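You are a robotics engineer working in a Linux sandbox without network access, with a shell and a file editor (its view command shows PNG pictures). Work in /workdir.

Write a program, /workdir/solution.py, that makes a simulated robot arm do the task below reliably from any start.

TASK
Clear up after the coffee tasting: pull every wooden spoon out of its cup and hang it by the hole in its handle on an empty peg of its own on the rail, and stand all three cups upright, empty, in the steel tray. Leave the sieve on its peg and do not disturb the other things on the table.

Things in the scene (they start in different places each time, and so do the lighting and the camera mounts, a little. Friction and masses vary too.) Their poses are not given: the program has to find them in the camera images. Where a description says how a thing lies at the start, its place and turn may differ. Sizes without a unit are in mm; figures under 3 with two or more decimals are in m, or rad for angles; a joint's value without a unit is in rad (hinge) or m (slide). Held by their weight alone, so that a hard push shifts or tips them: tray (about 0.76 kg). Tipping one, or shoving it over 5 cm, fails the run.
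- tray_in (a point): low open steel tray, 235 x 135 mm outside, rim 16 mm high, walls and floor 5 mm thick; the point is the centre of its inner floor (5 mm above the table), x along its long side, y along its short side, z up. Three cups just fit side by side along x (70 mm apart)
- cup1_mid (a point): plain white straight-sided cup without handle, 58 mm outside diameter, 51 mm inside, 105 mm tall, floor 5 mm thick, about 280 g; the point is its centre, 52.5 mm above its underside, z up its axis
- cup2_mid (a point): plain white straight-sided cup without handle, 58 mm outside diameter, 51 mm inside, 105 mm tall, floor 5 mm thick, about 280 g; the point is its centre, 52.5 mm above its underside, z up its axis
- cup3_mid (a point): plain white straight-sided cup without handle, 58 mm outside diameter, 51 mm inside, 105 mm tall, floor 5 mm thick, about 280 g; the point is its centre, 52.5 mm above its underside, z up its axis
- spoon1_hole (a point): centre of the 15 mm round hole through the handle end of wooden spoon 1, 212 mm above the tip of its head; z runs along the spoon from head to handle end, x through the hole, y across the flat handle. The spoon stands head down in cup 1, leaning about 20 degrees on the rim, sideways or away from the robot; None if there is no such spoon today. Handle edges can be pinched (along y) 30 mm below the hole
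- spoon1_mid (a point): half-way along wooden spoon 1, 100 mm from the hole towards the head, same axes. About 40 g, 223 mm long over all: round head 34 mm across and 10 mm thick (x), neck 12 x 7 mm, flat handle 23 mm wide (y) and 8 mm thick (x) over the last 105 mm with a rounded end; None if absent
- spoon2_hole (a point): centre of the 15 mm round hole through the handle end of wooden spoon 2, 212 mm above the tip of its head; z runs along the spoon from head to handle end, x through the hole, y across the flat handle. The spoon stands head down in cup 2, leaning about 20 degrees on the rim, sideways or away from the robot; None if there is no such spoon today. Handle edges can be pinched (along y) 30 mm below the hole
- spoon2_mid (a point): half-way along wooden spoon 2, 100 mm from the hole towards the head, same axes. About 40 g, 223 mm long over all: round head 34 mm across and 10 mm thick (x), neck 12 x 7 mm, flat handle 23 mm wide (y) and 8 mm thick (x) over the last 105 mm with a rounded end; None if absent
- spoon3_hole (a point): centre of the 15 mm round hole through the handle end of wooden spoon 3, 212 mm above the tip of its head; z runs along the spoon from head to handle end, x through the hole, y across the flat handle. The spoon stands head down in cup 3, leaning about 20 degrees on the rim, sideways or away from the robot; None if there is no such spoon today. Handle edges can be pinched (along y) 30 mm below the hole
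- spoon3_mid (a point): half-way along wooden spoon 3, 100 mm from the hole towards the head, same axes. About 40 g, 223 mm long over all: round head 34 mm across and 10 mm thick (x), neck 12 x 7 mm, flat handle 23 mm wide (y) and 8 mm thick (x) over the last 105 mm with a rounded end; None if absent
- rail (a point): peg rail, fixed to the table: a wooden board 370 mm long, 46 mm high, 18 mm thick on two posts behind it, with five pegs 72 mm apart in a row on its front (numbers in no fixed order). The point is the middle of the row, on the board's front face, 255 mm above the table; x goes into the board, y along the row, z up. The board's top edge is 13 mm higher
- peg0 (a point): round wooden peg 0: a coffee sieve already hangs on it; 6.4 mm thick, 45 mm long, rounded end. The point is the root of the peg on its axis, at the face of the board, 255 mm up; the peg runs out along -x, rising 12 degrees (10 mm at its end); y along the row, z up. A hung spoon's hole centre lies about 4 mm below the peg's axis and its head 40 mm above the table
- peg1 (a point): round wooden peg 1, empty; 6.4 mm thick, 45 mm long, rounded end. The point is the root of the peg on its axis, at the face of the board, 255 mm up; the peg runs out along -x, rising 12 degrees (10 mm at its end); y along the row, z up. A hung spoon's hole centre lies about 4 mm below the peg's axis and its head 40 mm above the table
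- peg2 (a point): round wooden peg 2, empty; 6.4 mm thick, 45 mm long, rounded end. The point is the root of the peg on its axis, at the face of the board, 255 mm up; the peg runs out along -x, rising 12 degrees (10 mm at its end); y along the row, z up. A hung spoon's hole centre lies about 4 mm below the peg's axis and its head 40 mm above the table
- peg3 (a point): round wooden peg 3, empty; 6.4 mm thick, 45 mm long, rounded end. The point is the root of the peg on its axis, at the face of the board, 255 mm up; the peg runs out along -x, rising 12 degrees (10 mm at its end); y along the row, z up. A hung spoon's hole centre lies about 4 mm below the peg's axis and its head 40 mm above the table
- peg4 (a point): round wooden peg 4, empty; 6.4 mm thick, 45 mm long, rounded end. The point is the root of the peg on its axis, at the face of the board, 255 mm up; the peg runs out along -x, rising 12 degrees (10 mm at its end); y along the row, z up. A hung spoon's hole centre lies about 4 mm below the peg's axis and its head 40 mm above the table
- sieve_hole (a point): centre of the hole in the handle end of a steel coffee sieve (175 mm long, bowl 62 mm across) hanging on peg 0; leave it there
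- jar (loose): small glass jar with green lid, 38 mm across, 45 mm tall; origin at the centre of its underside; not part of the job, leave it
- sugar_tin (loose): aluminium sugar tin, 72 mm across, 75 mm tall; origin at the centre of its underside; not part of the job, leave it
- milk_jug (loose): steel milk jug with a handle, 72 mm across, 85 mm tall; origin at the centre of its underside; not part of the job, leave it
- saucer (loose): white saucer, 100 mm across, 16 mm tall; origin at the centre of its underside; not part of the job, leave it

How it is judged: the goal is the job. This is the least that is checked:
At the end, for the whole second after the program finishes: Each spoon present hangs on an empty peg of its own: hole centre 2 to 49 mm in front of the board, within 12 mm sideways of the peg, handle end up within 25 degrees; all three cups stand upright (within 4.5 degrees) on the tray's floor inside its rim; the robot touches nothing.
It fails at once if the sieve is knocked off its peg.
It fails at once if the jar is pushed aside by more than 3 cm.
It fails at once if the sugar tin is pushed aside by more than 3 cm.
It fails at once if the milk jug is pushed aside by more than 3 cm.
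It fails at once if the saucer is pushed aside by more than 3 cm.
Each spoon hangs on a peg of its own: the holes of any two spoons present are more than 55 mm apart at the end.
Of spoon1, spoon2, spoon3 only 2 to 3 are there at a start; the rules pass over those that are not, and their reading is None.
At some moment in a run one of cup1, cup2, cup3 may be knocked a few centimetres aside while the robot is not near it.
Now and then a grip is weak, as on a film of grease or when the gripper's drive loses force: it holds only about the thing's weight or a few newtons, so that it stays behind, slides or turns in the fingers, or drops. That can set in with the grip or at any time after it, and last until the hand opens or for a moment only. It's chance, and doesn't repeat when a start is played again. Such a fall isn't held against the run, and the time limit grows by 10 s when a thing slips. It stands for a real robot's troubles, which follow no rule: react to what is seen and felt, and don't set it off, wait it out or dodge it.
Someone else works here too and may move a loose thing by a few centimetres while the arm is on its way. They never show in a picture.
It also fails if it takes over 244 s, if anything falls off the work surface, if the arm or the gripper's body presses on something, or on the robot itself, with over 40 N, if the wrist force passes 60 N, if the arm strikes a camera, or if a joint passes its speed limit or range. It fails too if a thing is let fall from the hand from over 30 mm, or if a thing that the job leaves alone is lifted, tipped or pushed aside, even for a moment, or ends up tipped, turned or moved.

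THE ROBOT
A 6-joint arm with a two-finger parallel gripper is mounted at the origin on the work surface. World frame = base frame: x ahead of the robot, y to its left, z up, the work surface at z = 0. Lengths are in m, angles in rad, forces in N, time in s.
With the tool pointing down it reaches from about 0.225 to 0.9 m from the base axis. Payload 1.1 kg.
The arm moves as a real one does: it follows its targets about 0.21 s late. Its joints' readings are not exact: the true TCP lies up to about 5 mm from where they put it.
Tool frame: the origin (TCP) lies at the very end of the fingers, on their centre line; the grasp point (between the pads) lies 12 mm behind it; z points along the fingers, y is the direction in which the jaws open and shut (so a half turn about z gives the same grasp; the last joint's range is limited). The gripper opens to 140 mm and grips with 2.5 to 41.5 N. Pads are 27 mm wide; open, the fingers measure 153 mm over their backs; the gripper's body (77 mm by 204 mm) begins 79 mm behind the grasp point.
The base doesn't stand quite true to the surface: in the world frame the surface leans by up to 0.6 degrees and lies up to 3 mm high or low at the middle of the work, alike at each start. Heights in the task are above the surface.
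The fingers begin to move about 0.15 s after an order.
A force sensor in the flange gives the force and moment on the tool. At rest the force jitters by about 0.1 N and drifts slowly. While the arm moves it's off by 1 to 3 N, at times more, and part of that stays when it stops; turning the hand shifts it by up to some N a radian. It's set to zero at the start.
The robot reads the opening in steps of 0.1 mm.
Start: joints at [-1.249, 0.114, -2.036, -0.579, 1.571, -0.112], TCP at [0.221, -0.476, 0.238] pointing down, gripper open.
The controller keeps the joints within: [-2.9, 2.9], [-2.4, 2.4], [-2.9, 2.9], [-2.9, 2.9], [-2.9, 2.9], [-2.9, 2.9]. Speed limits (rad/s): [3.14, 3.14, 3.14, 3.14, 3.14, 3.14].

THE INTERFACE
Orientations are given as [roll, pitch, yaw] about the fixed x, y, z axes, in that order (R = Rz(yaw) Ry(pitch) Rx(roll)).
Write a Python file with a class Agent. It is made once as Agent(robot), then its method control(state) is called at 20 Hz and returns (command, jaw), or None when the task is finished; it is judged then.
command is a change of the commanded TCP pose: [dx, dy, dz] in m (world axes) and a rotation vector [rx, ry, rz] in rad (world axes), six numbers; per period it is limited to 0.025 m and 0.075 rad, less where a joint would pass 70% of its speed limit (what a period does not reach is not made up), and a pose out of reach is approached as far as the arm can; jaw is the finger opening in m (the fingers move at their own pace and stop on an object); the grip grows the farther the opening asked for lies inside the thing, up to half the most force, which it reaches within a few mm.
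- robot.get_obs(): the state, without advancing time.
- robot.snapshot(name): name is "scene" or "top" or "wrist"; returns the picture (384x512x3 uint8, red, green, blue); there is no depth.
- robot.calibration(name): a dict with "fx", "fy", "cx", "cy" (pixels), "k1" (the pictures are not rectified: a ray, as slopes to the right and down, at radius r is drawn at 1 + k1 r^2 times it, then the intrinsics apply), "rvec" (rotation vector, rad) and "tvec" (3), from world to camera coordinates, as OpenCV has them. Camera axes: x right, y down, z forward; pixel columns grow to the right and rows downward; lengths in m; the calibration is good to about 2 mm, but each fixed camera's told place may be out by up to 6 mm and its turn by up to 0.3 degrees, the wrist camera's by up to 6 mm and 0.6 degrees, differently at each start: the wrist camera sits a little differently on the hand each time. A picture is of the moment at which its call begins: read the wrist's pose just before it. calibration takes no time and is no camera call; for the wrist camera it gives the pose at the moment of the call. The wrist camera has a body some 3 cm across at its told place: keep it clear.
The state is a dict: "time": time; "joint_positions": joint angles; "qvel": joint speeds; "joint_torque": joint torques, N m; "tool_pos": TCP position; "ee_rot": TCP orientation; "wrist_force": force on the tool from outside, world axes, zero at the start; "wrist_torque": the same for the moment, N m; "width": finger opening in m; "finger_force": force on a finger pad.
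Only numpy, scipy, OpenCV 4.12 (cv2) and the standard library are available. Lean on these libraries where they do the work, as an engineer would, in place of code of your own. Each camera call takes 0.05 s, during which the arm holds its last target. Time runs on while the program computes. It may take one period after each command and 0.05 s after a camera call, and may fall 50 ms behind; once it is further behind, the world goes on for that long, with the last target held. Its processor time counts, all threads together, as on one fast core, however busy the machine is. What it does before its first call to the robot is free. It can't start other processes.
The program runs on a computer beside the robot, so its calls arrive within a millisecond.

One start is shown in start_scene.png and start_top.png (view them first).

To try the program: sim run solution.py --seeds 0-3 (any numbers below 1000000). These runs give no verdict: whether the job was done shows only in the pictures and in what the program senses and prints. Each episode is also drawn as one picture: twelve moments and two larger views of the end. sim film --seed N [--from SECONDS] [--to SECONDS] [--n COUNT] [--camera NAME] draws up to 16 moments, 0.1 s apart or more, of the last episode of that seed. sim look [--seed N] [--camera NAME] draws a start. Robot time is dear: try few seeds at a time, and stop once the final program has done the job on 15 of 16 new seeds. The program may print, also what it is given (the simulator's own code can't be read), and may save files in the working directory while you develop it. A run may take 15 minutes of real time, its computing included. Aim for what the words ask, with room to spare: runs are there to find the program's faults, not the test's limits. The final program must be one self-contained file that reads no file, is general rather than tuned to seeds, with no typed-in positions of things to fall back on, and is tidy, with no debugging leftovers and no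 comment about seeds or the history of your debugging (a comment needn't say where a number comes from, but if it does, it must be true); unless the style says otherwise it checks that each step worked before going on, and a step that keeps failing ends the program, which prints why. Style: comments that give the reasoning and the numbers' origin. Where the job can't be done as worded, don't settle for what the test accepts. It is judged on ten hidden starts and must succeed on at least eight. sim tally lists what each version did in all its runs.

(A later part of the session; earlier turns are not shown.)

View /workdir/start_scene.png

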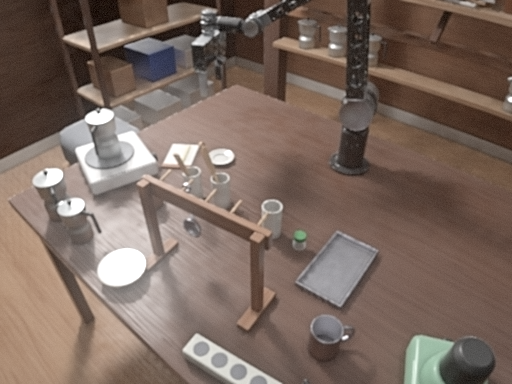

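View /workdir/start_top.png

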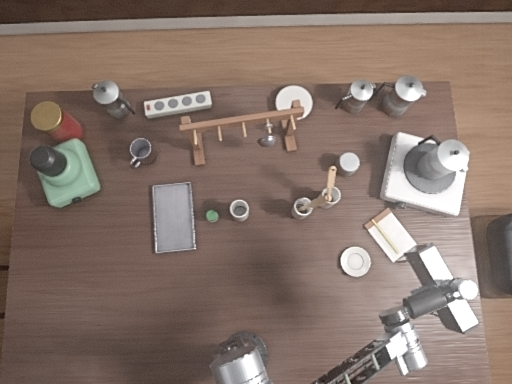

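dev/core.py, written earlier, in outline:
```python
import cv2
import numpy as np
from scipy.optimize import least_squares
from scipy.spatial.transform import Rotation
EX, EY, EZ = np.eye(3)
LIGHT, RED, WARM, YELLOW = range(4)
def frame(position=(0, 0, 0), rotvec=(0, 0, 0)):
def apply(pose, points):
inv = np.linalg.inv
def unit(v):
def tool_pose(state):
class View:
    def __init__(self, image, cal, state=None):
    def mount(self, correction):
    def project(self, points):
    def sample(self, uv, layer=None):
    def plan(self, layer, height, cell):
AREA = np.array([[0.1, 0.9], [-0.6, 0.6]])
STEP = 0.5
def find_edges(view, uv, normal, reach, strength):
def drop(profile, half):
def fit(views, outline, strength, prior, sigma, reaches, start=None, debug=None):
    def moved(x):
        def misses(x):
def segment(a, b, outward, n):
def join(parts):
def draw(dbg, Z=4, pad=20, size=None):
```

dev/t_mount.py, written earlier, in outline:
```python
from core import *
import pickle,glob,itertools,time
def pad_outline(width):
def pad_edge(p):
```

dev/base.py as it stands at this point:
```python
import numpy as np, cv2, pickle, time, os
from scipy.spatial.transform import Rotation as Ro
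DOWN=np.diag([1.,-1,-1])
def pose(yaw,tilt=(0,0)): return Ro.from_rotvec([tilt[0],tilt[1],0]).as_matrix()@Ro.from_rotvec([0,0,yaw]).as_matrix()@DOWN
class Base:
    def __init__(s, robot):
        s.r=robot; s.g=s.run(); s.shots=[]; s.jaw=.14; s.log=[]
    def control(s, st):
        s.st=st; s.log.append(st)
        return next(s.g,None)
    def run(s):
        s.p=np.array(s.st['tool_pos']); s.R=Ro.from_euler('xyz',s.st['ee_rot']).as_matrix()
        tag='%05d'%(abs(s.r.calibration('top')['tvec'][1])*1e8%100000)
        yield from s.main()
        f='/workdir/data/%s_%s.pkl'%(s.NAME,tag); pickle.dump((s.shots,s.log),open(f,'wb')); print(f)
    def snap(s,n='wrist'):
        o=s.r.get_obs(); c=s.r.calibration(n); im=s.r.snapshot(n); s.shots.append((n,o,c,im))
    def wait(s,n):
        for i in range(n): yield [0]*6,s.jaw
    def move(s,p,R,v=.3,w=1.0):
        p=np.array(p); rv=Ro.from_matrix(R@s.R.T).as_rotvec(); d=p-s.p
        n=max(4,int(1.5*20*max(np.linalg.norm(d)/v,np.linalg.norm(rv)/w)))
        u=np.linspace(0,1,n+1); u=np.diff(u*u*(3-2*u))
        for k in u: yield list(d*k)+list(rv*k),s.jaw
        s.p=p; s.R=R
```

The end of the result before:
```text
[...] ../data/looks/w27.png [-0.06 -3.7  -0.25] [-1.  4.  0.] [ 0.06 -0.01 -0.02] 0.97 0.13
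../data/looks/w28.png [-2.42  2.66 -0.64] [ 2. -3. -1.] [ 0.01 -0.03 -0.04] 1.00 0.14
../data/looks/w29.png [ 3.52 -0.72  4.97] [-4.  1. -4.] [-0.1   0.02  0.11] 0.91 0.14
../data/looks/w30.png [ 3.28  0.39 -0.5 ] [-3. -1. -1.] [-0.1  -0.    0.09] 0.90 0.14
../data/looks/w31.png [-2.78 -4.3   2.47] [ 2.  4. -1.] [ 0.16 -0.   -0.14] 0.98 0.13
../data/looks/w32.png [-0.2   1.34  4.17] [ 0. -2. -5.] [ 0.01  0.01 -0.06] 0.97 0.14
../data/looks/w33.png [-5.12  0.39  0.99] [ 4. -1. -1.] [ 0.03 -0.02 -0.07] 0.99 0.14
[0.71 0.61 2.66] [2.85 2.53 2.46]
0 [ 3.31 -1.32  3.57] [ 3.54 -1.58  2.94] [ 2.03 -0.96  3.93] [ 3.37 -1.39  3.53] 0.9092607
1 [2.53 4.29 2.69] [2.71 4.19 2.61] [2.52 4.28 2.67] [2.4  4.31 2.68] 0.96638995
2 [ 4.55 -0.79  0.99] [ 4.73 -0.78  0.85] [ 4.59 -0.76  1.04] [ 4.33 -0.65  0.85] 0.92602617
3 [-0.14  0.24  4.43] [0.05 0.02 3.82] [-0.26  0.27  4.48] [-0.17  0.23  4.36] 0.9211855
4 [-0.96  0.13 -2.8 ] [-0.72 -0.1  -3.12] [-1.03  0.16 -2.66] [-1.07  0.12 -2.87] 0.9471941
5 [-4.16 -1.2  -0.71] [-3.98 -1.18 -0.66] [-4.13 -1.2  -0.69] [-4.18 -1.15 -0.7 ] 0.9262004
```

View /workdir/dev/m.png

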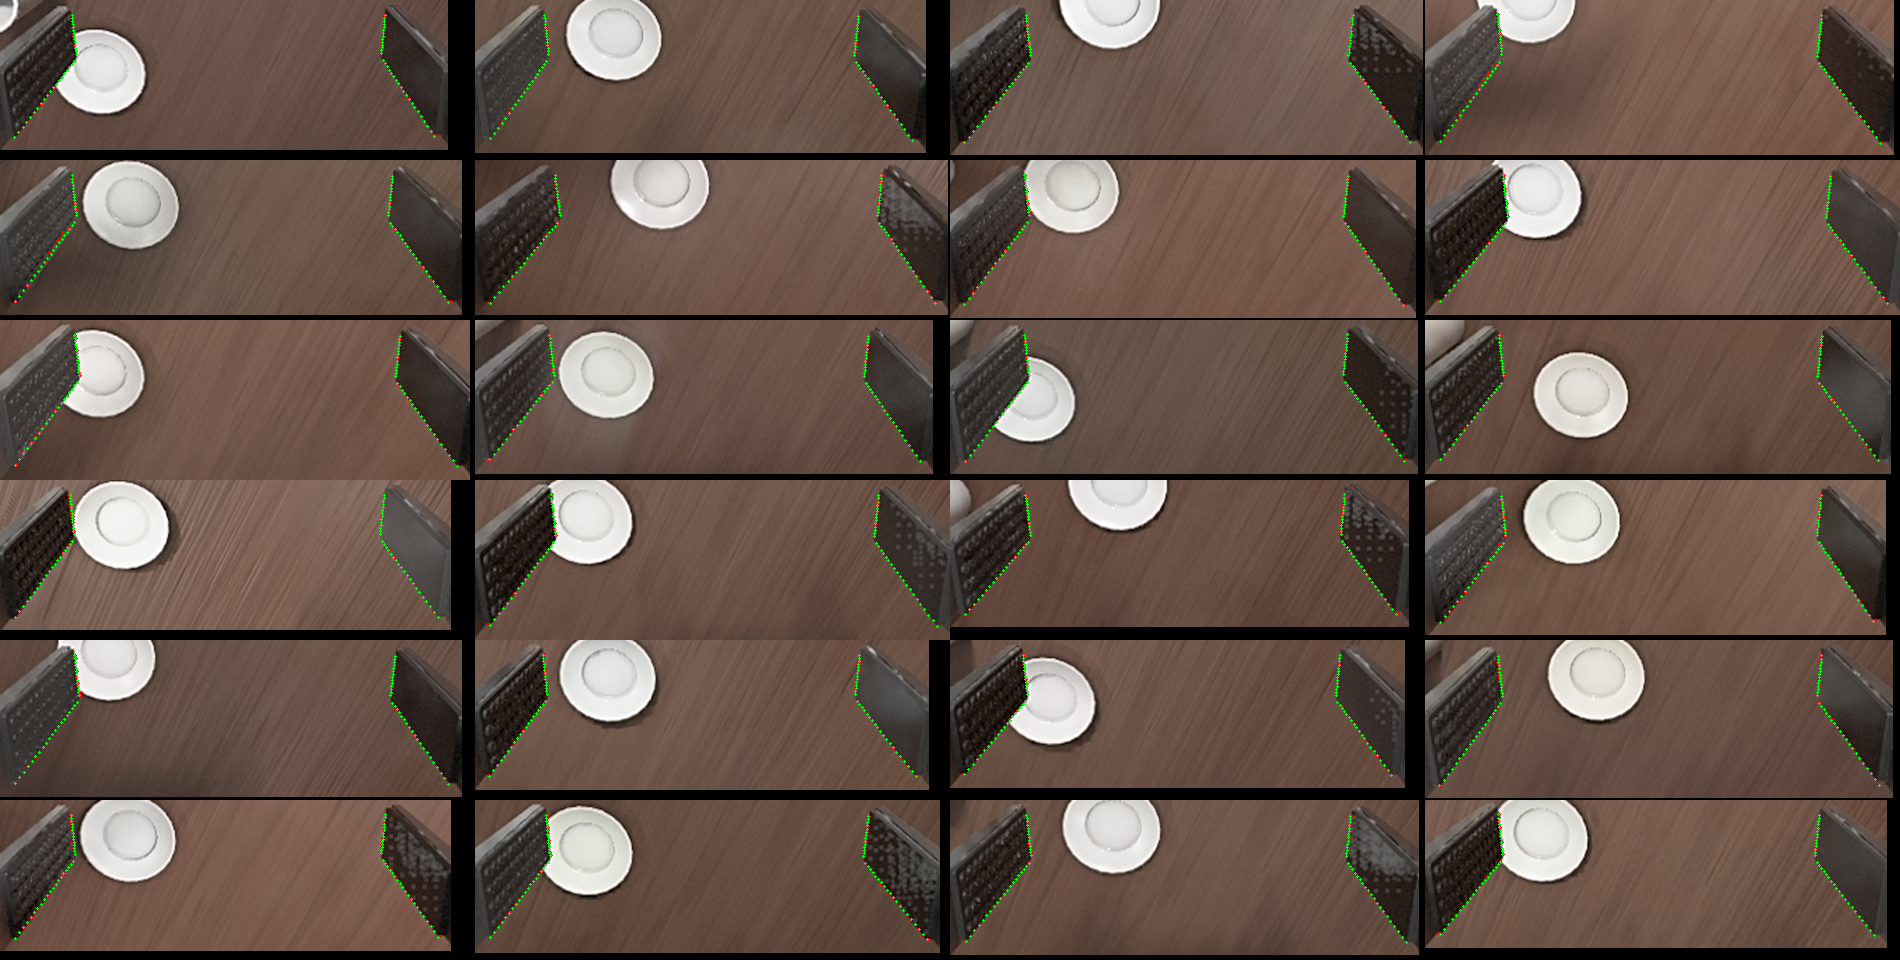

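```bash
cd /workdir/dev; cat > det.py <<'E'
from core import *
from t_mount import calibrate_mount
from scipy.ndimage import maximum_filter
CUP_H,CUP_R=.105,.029
PEG_Z=.255; PEG_L=.045; PEG_R=.0032; RISE=np.radians(12)
PEG_AXIS=np.array([-np.cos(RISE),0,np.sin(RISE)]); PEG_ROOTS=np.outer(np.arange(-2,3)*.072,EY)

def match_box(plan, cell, half, border, yaws):
    n=int((np.hypot(*half)+border)/cell)+1
    x,y=np.mgrid[-n:n+1,-n:n+1]*cell
    best=(-np.inf,)
    for yaw in yaws:
        c,s=np.cos(yaw),np.sin(yaw)
        outside=np.maximum(abs(c*x+s*y)-half[0],abs(c*y-s*x)-half[1])
        inner=outside<0; ring=~inner&(outside<border)
        score=cv2.filter2D(plan,-1,(inner/inner.sum()-ring/ring.sum()).astype(np.float32))
        best=max(best,(score.max(),yaw,*np.unravel_index(score.argmax(),score.shape)))
    return AREA[:,0]+cell*np.array(best[2:]),best[1],best[0]

def find_rail(top):
    cell=.004
    warm=np.clip(top.plan(top.channels[...,WARM].copy(),.268,cell),8,30)
    xy,yaw,q=match_box(warm,cell,(.010,.185),.025,np.radians(np.arange(-45,46,2)))
    return frame((*xy,PEG_Z),yaw*EZ)@frame(-.009*EX),q
def find_tray(top):
    cell=.005
    grey=-np.clip(top.plan(top.channels[...,WARM].copy(),.016,cell),0,8)
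    xy,yaw,q=match_box(grey,cell,(.1175,.0675),.02,np.radians(np.arange(-90,90,4)))
    return frame((*xy,0),yaw*EZ),q

def find_cups(views):
    cell=.002
    r=np.hypot(*np.mgrid[-20:21,-20:21])*cell
    ring=(abs(r-.0273)<.003); ring=(ring/ring.sum()).astype(np.float32)
    total=count=0
    for v in views:
        L=cv2.GaussianBlur(v.channels[...,LIGHT]-1.5*np.maximum(v.channels[...,WARM],0),(0,0),.6)
        plan=v.plan(L,CUP_H,cell); ok=v.plan(v.valid,CUP_H,cell)
        ridge=np.minimum(cv2.morphologyEx(plan,cv2.MORPH_TOPHAT,cv2.getStructuringElement(cv2.MORPH_ELLIPSE,(7,7)))/15,1)*ok
        total=total+cv2.filter2D(ridge,-1,ring); count=count+cv2.filter2D(ok,-1,ring)
    score=total/np.maximum(count,1.5)
    peaks=np.argwhere((score==maximum_filter(score,21))&(score>.2))
    peaks=sorted(peaks,key=lambda p:-score[tuple(p)])
    return [(AREA[:,0]+cell*p,score[tuple(p)]) for p in peaks]

def circle(radius,n):
    a=np.linspace(0,2*np.pi,n,endpoint=False); out=np.c_[np.cos(a),np.sin(a),0*a]
    return np.array([radius*out,np.cross(EZ,out),out])
def rim_ridge(p):
    L=p[...,LIGHT]; return (2*L-np.roll(L,5,1)-np.roll(L,-5,1)+ (2*L-np.roll(L,3,1)-np.roll(L,-3,1)))/60
def cup_outline(eye):
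    return circle(.02725,40)
def fit_cup(views,xy,dbg=None):
    return fit(views,cup_outline,rim_ridge,frame((*xy,CUP_H)),[.01,.01,.004,1e-5,1e-5,1e-5],(5,2),debug=dbg)

def peg_outline(eye):
    parts=[]
    for root in PEG_ROOTS:
        end=root+(PEG_L-PEG_R)*PEG_AXIS
        sight=unit(eye-end); side=unit(np.cross(PEG_AXIS,sight)); ahead=np.cross(sight,side)
        for s in (-1,1): parts.append(segment(root+.015*PEG_AXIS+s*PEG_R*side,end+s*PEG_R*side,s*side,6))
        a=np.radians([-50,-25,0,25,50])[:,None]; out=np.cos(a)*ahead+np.sin(a)*side
        parts.append([end+PEG_R*out,np.cross(sight,out),out])
    return join(parts)
def wood_edge(p):
    y=np.clip(drop(p[...,YELLOW],2)/5,0,1)
    return y*(.5+abs(drop(p[...,LIGHT],1))/10)
def fit_rail(views,prior,dbg=None):
    return fit(views,peg_outline,wood_edge,prior,[.01,.01,.005,.01,.005,.03],(10,5,2.5,1.5),debug=dbg)

def tray_outline(eye):
    half=np.array([.1175,.0675,0]); parts=[]
    for out,along in ((EX,EY),(-EX,EY),(EY,EX),(-EY,EX)):
        mid=out*half; z=0 if out@(eye-mid)>0 else .016
        parts.append(segment(mid-.9*along*half+z*EZ,mid+.9*along*half+z*EZ,out,14))
    return join(parts)
def steel_edge(p):
    return np.clip(-drop(p[...,WARM],2)/4,0,1.5)*(.5+np.minimum(abs(drop(p[...,LIGHT],1))/15,.5))
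def fit_tray(views,prior,dbg=None):
    return fit(views,tray_outline,steel_edge,prior,[.01,.01,.003,1e-5,1e-5,.05],(8,4,2),debug=dbg)

def spoon_in_cup(cup,heading,lean=np.radians(20)):
    return frame(cup,heading*EZ)@frame((.0218,0,0),lean*EY)@frame((0,0,.106))
def spoon_outline(eye):
    a=np.radians(np.arange(-80,81,16)); top=np.c_[0*a,np.sin(a),np.cos(a)]
    parts=[[.0115*top,np.cross(EX,top),top]]
    for s in (-1,1):
        parts.append(segment((0,s*.0115,-.004),(0,s*.0115,-.088),s*EY,18))
    points,along,out=join(parts)
    far=np.sum(out*(eye-points),axis=1)>0
    points[:,0]=.004*np.sign(eye[0])*np.where(far,-1,1)
    return points,along,out
def find_spoon(views,cup):
    H=np.radians(np.arange(-180,180,4)); line=np.outer(np.linspace(-.08,-.01,12),EZ)
    P=np.array([apply(spoon_in_cup(cup,h),line) for h in H]); tot=cnt=0
    for v in views:
        uv=v.project(P); ok=v.sample(uv,v.valid); tot=tot+(ok*np.clip(v.sample(uv)[...,YELLOW],0,14)); cnt=cnt+ok
    sc=(tot/np.maximum(cnt,1)).mean(1)
    return H[sc.argmax()],sc.max()
def fit_spoon(views,prior,dbg=None,sigma=(.005,.005,.004,.05,.05,.1)):
    return fit(views,spoon_outline,wood_edge,prior,sigma,(8,4,2,1.5),debug=dbg)
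def eul(T): return Rotation.from_matrix(T[:3,:3]).as_euler('xyz',degrees=True)
if __name__=='__main__':
    import pickle,time
    np.set_printoptions(precision=1,suppress=True,linewidth=200); ims=[];im2=[]
    for k in range(6):
        S=pickle.load(open(f'../data/survey_{k}.pkl','rb'))[0]; t=time.time()
        top=View(S[0][3],S[0][2]); V=[View(im,c,o) for n,o,c,im in S[2:]]
        C,q,_=calibrate_mount(V[1:])
        for v in V: v.mount(C)
        r0,q=find_rail(top); d=[]; r,q2=fit_rail(V[2:],r0,d); ims+=draw(d[-2:],2,10)
        print(k,'rail',r0[:3,3]*1e3,eul(r0),'%.1f'%q,r[:3,3]*1e3,eul(r),'%.2f'%q2,[fit_rail([v],r)[0][:3,3]*1e3 for v in V[-2:]])
        t0,q=find_tray(top); d=[]; tr,q2=fit_tray(V[2:5],t0,d); im2+=draw(d[1:2],2,10)
        print('  tray',t0[:3,3]*1e3,eul(t0),'%.1f'%q,tr[:3,3]*1e3,eul(tr),'%.2f'%q2)
        cups=find_cups([top]+V); print('  ',['%.2f'%c[1] for c in cups[:6]])
        for xy,s in cups[:3]:
            c,q=fit_cup(V,xy); h,sc=find_spoon(V,c[:3,3]); print('  cup',xy*1e3,c[:3,3]*1e3,'%.2f'%q,'spoon %.0f %.1f'%(np.degrees(h),sc),end=' ')
            if sc>7:
                d=[];p0=spoon_in_cup(c[:3,3],h); sp,q=fit_spoon(V,p0,d); print((inv(p0)@sp)[:3,3]*1e3,eul(sp),'%.2f'%q,'to rail',(inv(r)@sp)[:3,3]*1e3,end=''); im2+=draw(d[1:3],3,10)
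            print()
        print(time.time()-t)
    sheet(ims,2); sheet(im2,8,'m2.png')
E
python3 det.py
```

View /workdir/dev/m.png

View /workdir/dev/m2.png

```text
0 rail [683.1 -82.6 255. ] [ 0.  0. -9.] 5.0 [677.9 -81.3 250.4] [ 0.3  0.  -7.9] 0.63 [array([678.2, -82. , 248.1]), array([676.3, -81.5, 251.4])]
  tray [555. 250.   0.] [0. 0. 6.] 6.1 [547.5 251.1  -2.9] [-0.   0.   5.6] 0.95
   ['0.63', '0.62', '0.58', '0.28', '0.26', '0.26']
  cup [ 482. -126.] [ 481.2 -126.6  100.3] 0.64 spoon 92 4.2 
  cup [ 490. -320.] [ 489.1 -322.2   98.8] 0.77 spoon 80 10.3 [ -2.2 -10.   -2.8] [ 6.9 17.6 95.4] 0.51 to rail [-142.  -210.1  -52.7]
  cup [524.  34.] [522.6  34.9 102.6] 0.53 spoon 80 12.4 [-0.5 -7.7 -3.1] [ 8.3 19.6 93.1] 0.66 to rail [-159.9  149.8  -51.8]
4.842705726623535
1 rail [623.1  50.9 255. ] [0. 0. 7.] 6.2 [627.9  46.6 251.7] [ 0.1 -0.   7.8] 0.75 [array([628. ,  46. , 250.8]), array([626.7,  46.6, 252. ])]
  tray [440. 285.   0.] [0. 0. 6.] 5.7 [440.3 278.   -1.6] [-0.  -0.   6.5] 0.90
   ['0.59', '0.55', '0.51', '0.26', '0.23', '0.23']
  cup [494. -10.] [493.1  -9.4 102.1] 0.76 spoon 76 13.8 [  1.2 -10.6  -0.7] [-0.9 21.8 62.1] 0.72 to rail [-109.4   13.4  -51. ]
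  cup [ 512. -276.] [ 511.6 -278.7  101. ] 0.80 spoon 4 13.4 [ 2.5  4.9 -8.1] [ 3.1 21.4 17. ] 0.94 to rail [-101.3 -305.7  -58.8]
  cup [ 400. -226.] [ 397.6 -228.4  101.4] 0.74 spoon -8 11.7 [ 4.1  6.9 -1.7] [ 0.8 21.5 -0.9] 0.72 to rail [-204.5 -251.6  -53. ]
4.711992025375366
2 rail [635.1 -46.9 255. ] [ 0.  0. -7.] 6.0 [627.9 -52.4 251.3] [ 0.1  0.  -7. ] 0.79 [array([628. , -53. , 250.3]), array([627.1, -52.3, 251. ])]
  tray [530. 255.   0.] [ 0.  0. 10.] 5.9 [525.6 248.6  -4. ] [-0.   0.   8.1] 0.99
   ['0.66', '0.64', '0.60', '0.28', '0.26', '0.24']
  cup [ 452. -180.] [ 450.  -181.   101.9] 0.88 spoon -28 8.7 [ 3.1 -5.3 -2.4] [  1.5  22.3 -28.9] 0.87 to rail [-106.8 -175.8  -52.9]
  cup [498. -36.] [495.8 -36.3 101.9] 0.99 spoon -32 0.2 
  cup [ 476. -386.] [ 473.5 -387.8  101. ] 0.77 spoon 0 11.4 [ 3.9  7.7 -5.1] [ 1.6 22.4 12.4] 0.86 to rail [ -54.1 -336.8  -56.3]
4.451474905014038
3 rail [647.   -8.5 255. ] [0. 0. 3.] 3.8 [643.9  -5.8 251.1] [0.3 0.  1.4] 0.72 [array([643.9,  -6.7, 249.5]), array([643.3,  -6. , 251.8])]
  tray [460. 300.   0.] [0. 0. 2.] 6.2 [459.4 302.8  -1.8] [-0.  -0.   2.7] 0.98
   ['0.68', '0.63', '0.60', '0.23', '0.22', '0.22']
  cup [454.  14.] [453.1  14.  102.2] 0.97 spoon 108 2.8 
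  cup [ 502. -154.] [ 501.8 -154.6  101. ] 0.86 spoon -52 9.4 [ 2.6  2.5 -1.1] [ -0.3  22.6 -50.8] 0.77 to rail [-108.  -192.2  -51.6]
  cup [ 414. -276.] [ 412.4 -275.9  102.3] 0.82 spoon -76 10.5 [ 2.6  2.5 -0.9] [ -2.5  21.9 -81.1] 0.79 to rail [-222.6 -322.6  -49.6]
4.341955900192261
4 rail [663.1 -18.9 255. ] [ 0.  0. -7.] 4.7 [667.3 -21.2 250.4] [ 0.1  0.  -6.9] 0.64 [array([667.5, -21.8, 249.3]), array([665.9, -21.2, 250.8])]
  tray [440. 310.   0.] [0. 0. 2.] 5.4 [439.7 309.   -2.9] [-0. -0.  2.] 1.00
   ['0.67', '0.66', '0.60', '0.24', '0.24', '0.24']
  cup [422.  16.] [420.6  15.6 102.5] 0.92 spoon -4 3.0 
  cup [ 444. -184.] [ 443.1 -185.6  102.4] 0.74 spoon 64 13.3 [  1.3 -10.1  -3. ] [ 3.  21.5 61. ] 0.73 to rail [-174.2 -138.5  -51.6]
  cup [ 410. -316.] [ 408.7 -317.7  102.6] 0.64 spoon -64 10.3 [-0.1 -2.   0.8] [  1.7  22.  -62.8] 0.74 to rail [-191.2 -375.5  -47. ]
4.489745378494263
5 rail [655.    8.8 255. ] [ 0.  0. -5.] 4.8 [660.2   7.7 251.5] [ 0.1  0.  -3.8] 0.82 [array([660.8,   7.1, 250.4]), array([659.7,   7.8, 251.4])]
  tray [420. 270.   0.] [ 0.  0. -6.] 6.6 [419.7 269.9   0.5] [-0.   0.  -6.5] 0.98
   ['0.63', '0.58', '0.57', '0.31', '0.25', '0.24']
  cup [500.  58.] [499.6  59.  102.5] 0.87 spoon -52 12.4 [ 2.3  8.6 -1.2] [ -3.9  22.  -53.7] 0.75 to rail [-117.4    1.7  -51.3]
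  cup [ 532. -208.] [ 531.4 -210.1  100.6] 0.91 spoon -68 12.5 [ 2.8  6.5 -1.4] [ -2.6  22.  -68.8] 0.88 to rail [ -82.2 -277.2  -53. ]
  cup [ 444. -280.] [ 444.  -280.2  101. ] 0.88 spoon -104 3.5 
4.386054039001465
```

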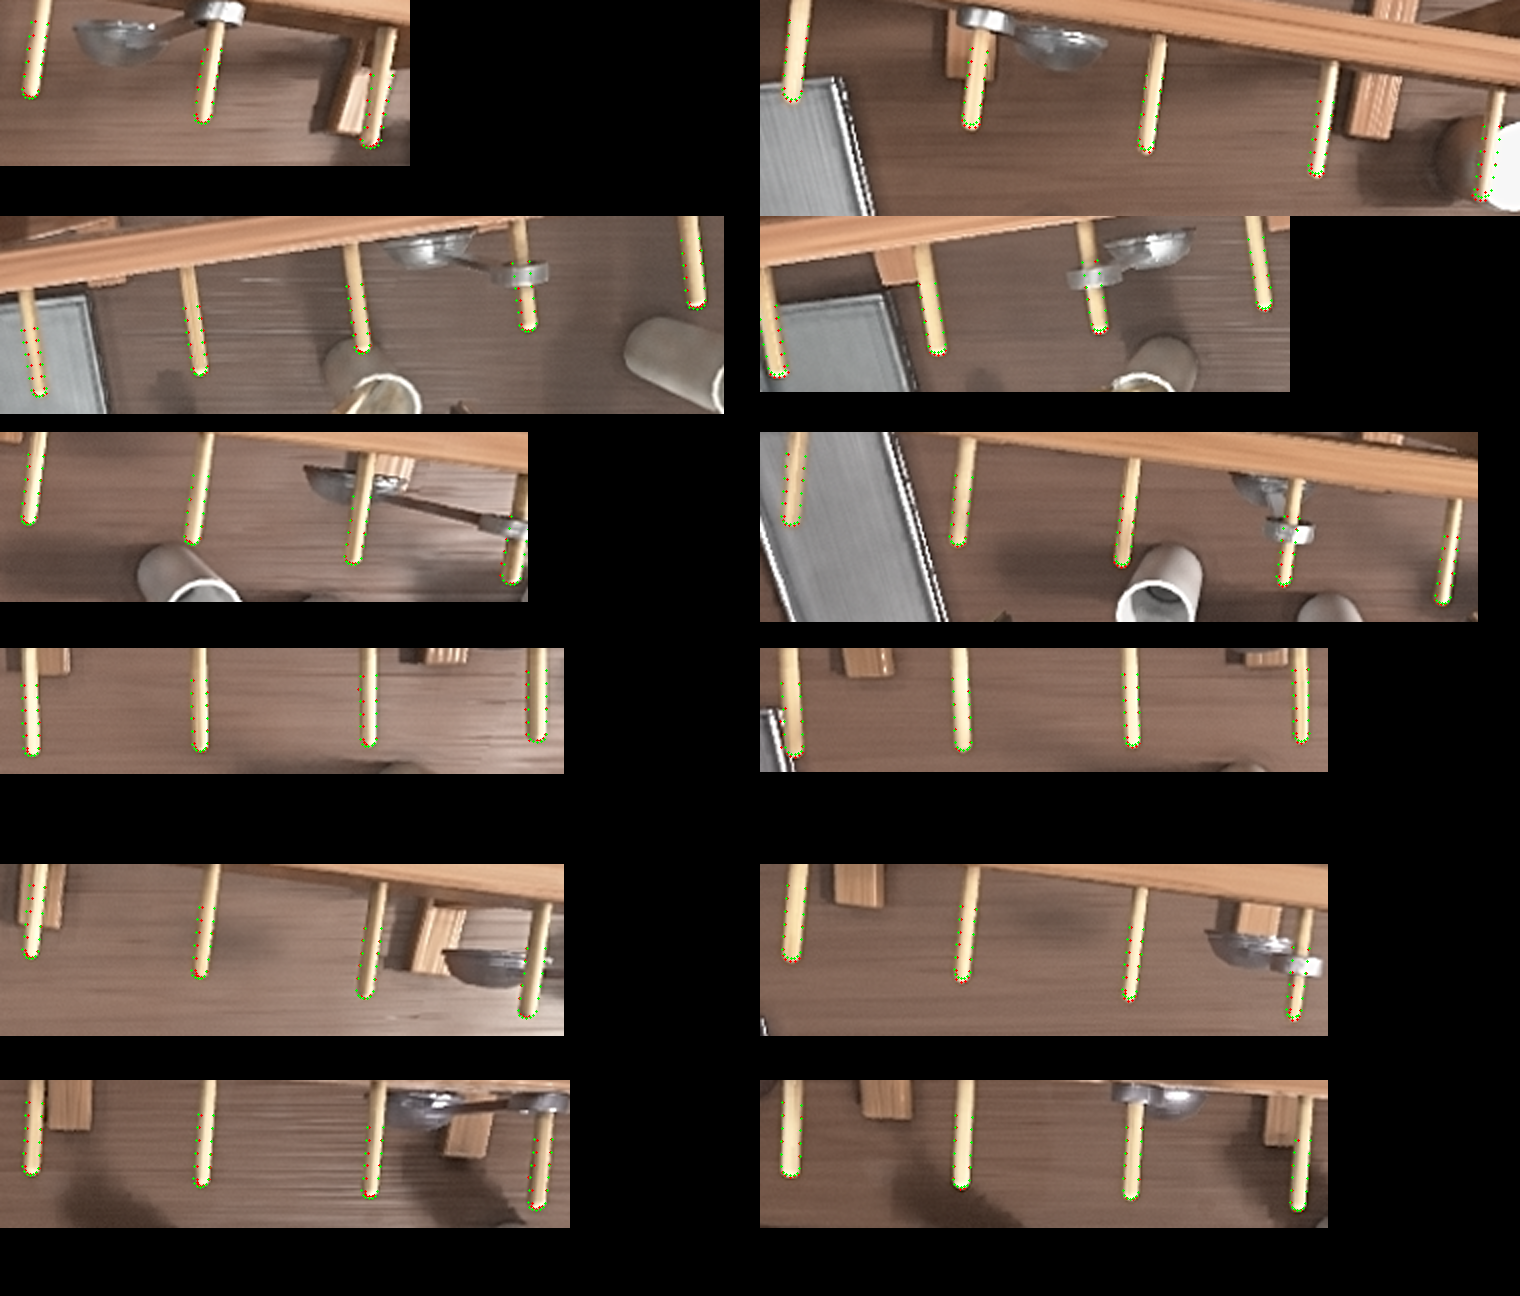

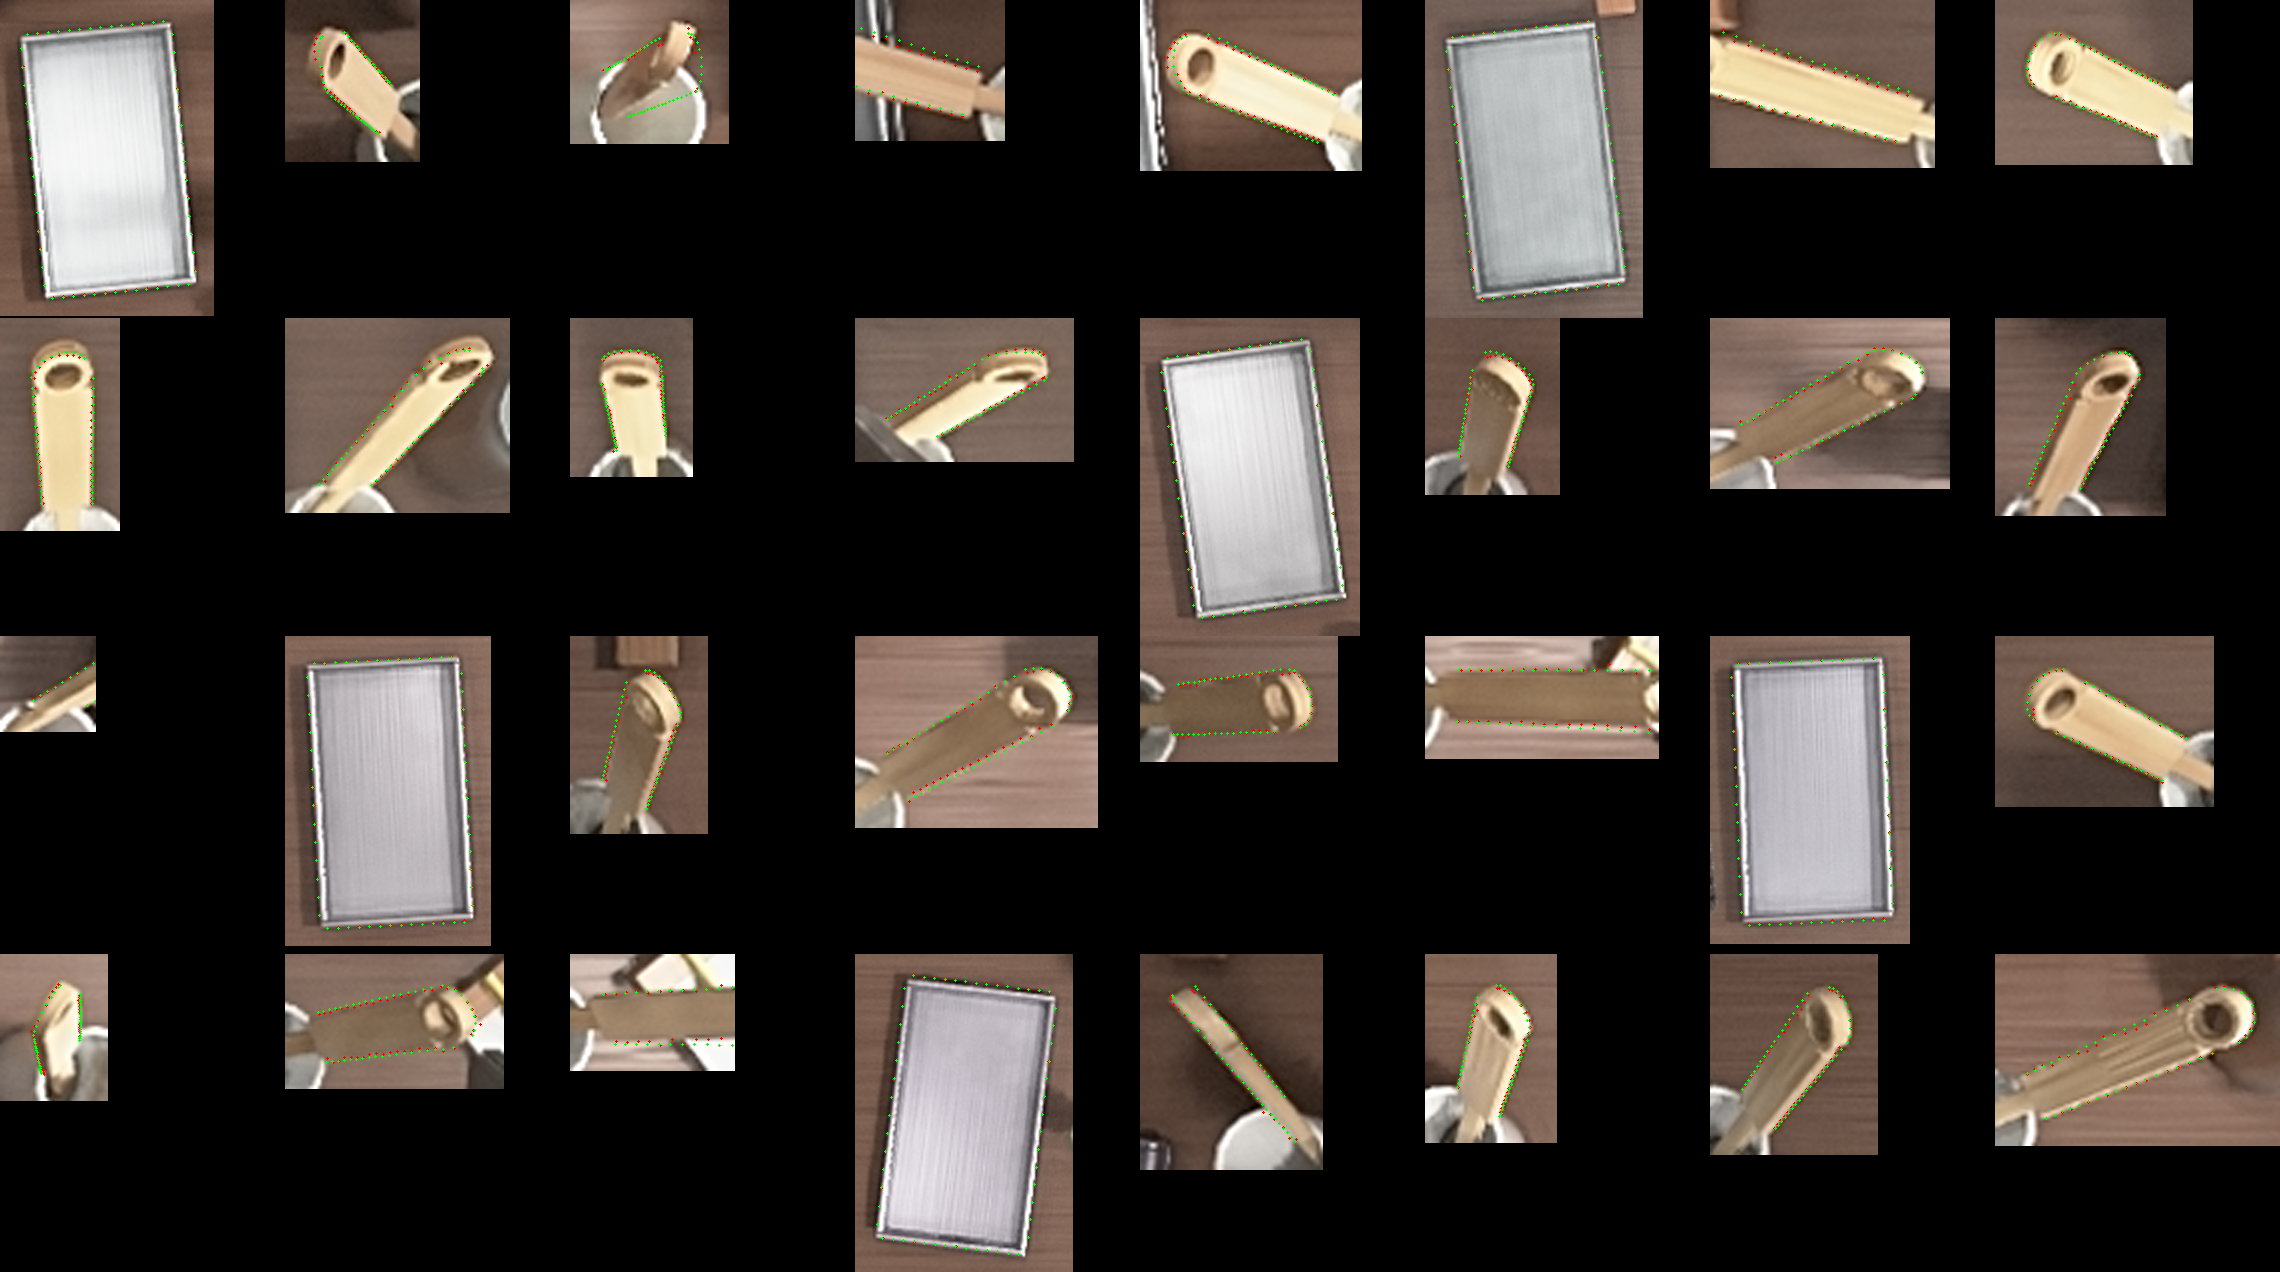

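```bash
cd /workdir/dev; cat > probe2.py <<'E'
import sys; sys.path.insert(0,'/workdir/dev')
from base import *
from det import *
np.set_printoptions(precision=1,suppress=True,linewidth=200)
def grip(theta,below=.030):
    # tool pose in the spoon frame
    return frame((0,0,-below),-theta*EY)@frame(rotvec=np.pi*EX)@frame(.012*EZ)
class Agent(Base):
    NAME='close'
    def go(s,T,v=.3,settle=8):
        yield from s.move(T[:3,3],T[:3,:3],v=v); yield from s.wait(settle)
    def T(s):
        T=np.eye(4); T[:3,:3]=s.R; T[:3,3]=s.p; return T
    def look(s):
        s.snap(); n,o,c,im=s.shots[-1]; v=View(im,c,o); v.mount(s.C); return v
    def main(s):
        s.snap('top'); s.snap('scene'); s.snap()
        yield from s.move([.25,-.42,.36],pose(-.8))
        for p,yaw in (([.42,-.25,.36],0),([.45,-.03,.36],0),([.42,.2,.36],0),([.56,0,.35],0)):
            yield from s.move(p,pose(yaw,(0,-.26 if p[0]<.5 else 0)),v=.4)
            yield from s.wait(8); s.snap()
        S=s.shots; top=View(S[0][3],S[0][2]); V=[View(im,c,o) for n,o,c,im in S[2:]]
        s.C,q,_=calibrate_mount(V[1:])
        for v in V: v.mount(s.C)
        rail,_=fit_rail(V[2:],find_rail(top)[0])
        todo=[]
        for xy,_ in find_cups([top]+V)[:3]:
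            c,q=fit_cup(V,xy); h,sc=find_spoon(V,c[:3,3])
            if sc>7: todo.append((c,fit_spoon(V,spoon_in_cup(c[:3,3],h,.38))[0]))
        todo.sort(key=lambda t:-t[1][1,3])
        cup,sp=todo[0]; G=grip(np.radians(55)); s.jaw=.06
        print('t',s.st['time'])
        A=sp@G@frame(-.09*EZ)
        yield from s.go(frame((0,0,.08))@A); W=[s.look()]
        yield from s.go(A); W.append(s.look())
        sp,q=fit_spoon(W,sp); print(q,sp[:3,3]*1e3,eul(sp))
        yield from s.go(sp@G,.15); W.append(s.look())
        sp,q=fit_spoon(W,sp); print(q,sp[:3,3]*1e3,eul(sp))
        s.jaw=.012; yield from s.wait(16); v=s.look(); print(s.st['width'],s.st['finger_force'])
        held=inv(v.hand)@sp; held[1,3]=0
        head=apply(sp,(0,0,-.195)); d=np.r_[cup[:2,3]-head[:2],.045]; print('d',d*1e3)
        yield from s.go(frame(d)@s.T(),.08,0)
        yield from s.go(frame((0,0,.09))@s.T(),.15); v=s.look()
        sp,q=fit_spoon([v],v.hand@held,sigma=(.002,.002,.001,.05,.05,.1)); print('held',held[:3,3]*1e3,eul(held),q); held=inv(v.hand)@sp; print('held',held[:3,3]*1e3,eul(held))
        root=PEG_ROOTS[4]
        at=lambda d,up=0: rail@frame(root+d*PEG_AXIS+up*EZ,.1*EY)@inv(held)
        yield from s.go(at(.075,.08)); s.look()
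        yield from s.go(at(.068),.15); v=s.look()
        rail,q=fit_rail([v],rail); print('rail',rail[:3,3]*1e3,eul(rail),q)
        yield from s.go(at(.06),.05); v=s.look()
        rail,q=fit_rail([v],rail); print('rail',rail[:3,3]*1e3,eul(rail),q)
        sp,q=fit_spoon([v],v.hand@held,sigma=(.002,.002,.001,.05,.05,.1));held=inv(v.hand)@sp; print('held',held[:3,3]*1e3,eul(held),q)
        yield from s.go(at(.06),.05); print('insert',s.st['time'])
        yield from s.go(at(.026),.025); s.look()
        for ax in (EZ,-EZ,EY,-EY):
            f0=s.st['wrist_force'].copy(); p0=s.st['tool_pos'].copy(); T=s.T(); out=[]
            for i in range(80):
                yield list(ax*.0002)+[0,0,0],s.jaw
                s.p=s.p+ax*.0002; f=(s.st['wrist_force']-f0)@ax; out.append('%.1f:%.1f'%((s.st['tool_pos']-p0)@ax*1e3,f))
                if f<-4: break
            print(ax,*out[::-2][::-1]); yield from s.go(T,.02)
        yield from s.go(frame(-.003*EZ)@s.T(),.02); s.jaw=.045; yield from s.wait(12); s.look()
        yield from s.go(s.T()@frame(-.08*EZ),.1); s.look(); s.snap('top'); s.snap('scene')
E
cd ..; sim run dev/probe2.py --seeds 1-3
```

```text
seed 1: ran (35.29 s, 0.99 s of it while the program computed)
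  peaks (forces smoothed over 0.04 s; joint_speed as a share of its limit): {'wrist_N': 7.06, 'joint_speed': 0.46}
  printed:
    t 6.35
    1.0 [520.   47.4 196.7] [ 0.2 20.5 65.5]
    0.9781993 [520.1  47.3 196.3] [ 1.5 21.6 69.3]
    0.022896 20.749816596508026
    d [ 2.9  8.7 45. ]
    held [ 24.3   0.  -27.8] [-174.8  -56.1   -6.4] 1.0
    held [ 24.3   0.2 -27.5] [-177.4  -55.    -2.9]
    rail [630.8  46.  252.2] [-0.   0.   7.7] 0.92156863
    rail [630.9  46.  252.3] [-0.1  0.1  7.8] 0.78431374
    held [ 24.2   0.1 -27.4] [-179.5  -55.3   -0.9] 1.0
    insert 19.5917
    [0. 0. 1.] -0.0:-0.2 -0.1:0.1 -0.4:0.0 -0.1:0.0 0.6:0.1 0.8:-1.5 0.9:-3.1 1.0:-4.5
    [-0. -0. -1.] 0.0:-1.0 0.2:-1.5 0.3:-2.0 0.9:-2.2 1.5:-1.8 2.0:-1.9 2.5:-1.8 2.9:-2.2 3.3:-2.2 3.8:-2.0 4.4:-1.8 4.8:-1.8 5.3:-2.2 5.7:-2.4 6.1:-2.1 6.5:-2.3 6.9:-2.4 7.3:-2.5 7.7:-2.4 8.1:-2.5 8.5:-2.4 8.6:-3.4 8.7:-4.6
    [0. 1. 0.] -0.0:-0.1 -0.0:-0.0 -0.1:0.0 -0.2:-0.3 0.2:0.0 0.8:-0.0 1.5:0.3 2.1:-0.0 2.6:-0.0 3.1:-0.1 3.3:-0.6 3.5:-0.8 3.8:-1.4 4.1:-2.3 4.3:-3.0 4.6:-4.1
    [-0. -1. -0.] 0.2:-0.2 0.5:0.3 0.9:0.2 1.3:0.2 1.8:0.3 2.2:0.3 2.4:0.1 2.7:-0.6 2.9:-1.0 3.1:-1.8 3.4:-3.2 3.6:-4.1
    /workdir/data/close_35908.pkl
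seed 2: ran (31.88 s, 0.93 s of it while the program computed)
  peaks (forces smoothed over 0.04 s; joint_speed as a share of its limit): {'wrist_N': 7.01, 'joint_speed': 0.42}
  printed:
    t 6.35
    0.9674696 [ 498.9 -214.   199.2] [  2.6  24.1 -26.7]
    0.927092 [ 500.3 -214.5  195.7] [  1.5  23.3 -28.8]
    0.02304 20.736966412514448
    d [14.7 -8.  45. ]
    held [ 23.1   0.  -24.9] [177.1 -54.2   3.2] 0.8123456
    held [ 23.1   0.3 -24.9] [175.5 -54.1   5.4]
    rail [629.6 -52.7 252.2] [-0.1  0.  -7. ] 0.8599117
    rail [629.9 -52.7 252.2] [-0.   0.  -6.9] 0.8333333
    held [ 23.    0.4 -25.4] [175.4 -57.6   7.7] 0.56800324
    insert 18.6833
    [0. 0. 1.] -0.0:0.0 -0.1:0.3 -0.3:-0.1 -0.1:0.1 0.3:-1.4 0.4:-2.8 0.5:-4.9
    [-0. -0. -1.] 0.0:-0.4 0.1:-1.3 0.2:-2.5 0.4:-3.0 0.6:-3.9 1.2:-4.0
    [0. 1. 0.] -0.0:0.2 -0.1:0.0 -0.2:0.0 -0.2:0.2 0.3:0.2 1.0:0.3 1.7:-0.1 2.2:-0.1 2.7:-0.2 3.1:-0.5 3.3:-1.5 3.4:-2.0 3.6:-3.0 3.8:-4.1
    [-0. -1. -0.] 0.5:0.1 1.0:-0.2 1.5:-0.0 1.9:0.1 2.1:-0.6 2.4:-0.8 2.6:-1.4 2.8:-1.7 3.1:-2.3 3.3:-3.4 3.5:-4.5
    /workdir/data/close_60367.pkl
seed 3: ran (31.82 s, 0.82 s of it while the program computed)
  peaks (forces smoothed over 0.04 s; joint_speed as a share of its limit): {'wrist_N': 23.51, 'joint_speed': 0.35}; upsets: ['tray was moved 25 mm at 17.6 s', 'cup3 knocked at 29.9 s']
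  printed:
    t 6.35
    0.8962014 [ 541.1 -202.2  195.7] [  2.8  22.5 -41.7]
    0.8631276 [ 543.1 -203.5  191.6] [ -0.2  20.5 -50. ]
    0.02304 20.72650840621769
    d [ 3.  -2.8 45. ]
    held [ 23.3   0.  -24.1] [169.9 -52.3  12.6] 0.84487385
    held [ 23.3   0.7 -24. ] [171.  -52.   11.7]
    rail [646.1  -6.2 251.4] [0.2 0.  1.4] 0.91963273
    rail [646.1  -6.3 252. ] [-0.   0.   1.4] 0.8611111
    held [ 23.2   0.7 -24.6] [171.8 -54.9  10. ] 0.801288
    insert 18.925
    [0. 0. 1.] 0.0:-0.5 0.0:-1.1 -0.0:-0.6 -0.0:-0.7 0.0:-2.0 0.1:-4.5
    [-0. -0. -1.] -0.0:0.5 -0.0:0.5 -0.0:0.2 0.0:-0.5 0.0:-1.5 0.0:-1.9 0.1:-2.7 0.1:-3.4 0.1:-4.0
    [0. 1. 0.] 0.0:-0.1 0.0:-0.2 -0.0:0.3 -0.0:0.6 -0.0:-0.1 -0.0:-0.7 -0.0:-1.4 0.0:-2.1 0.0:-2.8 0.0:-3.4 0.1:-3.6 0.3:-4.0
    [-0. -1. -0.] -0.0:-0.2 0.0:-0.9 0.0:-1.6 0.1:-2.0 0.1:-2.9 0.2:-3.1 0.5:-3.7 0.8:-3.3 1.0:-4.2
    /workdir/data/close_71919.pkl
seed 1 drawn, picture: /workdir/pics/film_16_1.png
seed 2 drawn, picture: /workdir/pics/film_16_2.png
seed 3 drawn, picture: /workdir/pics/film_16_3.png
3 run
```

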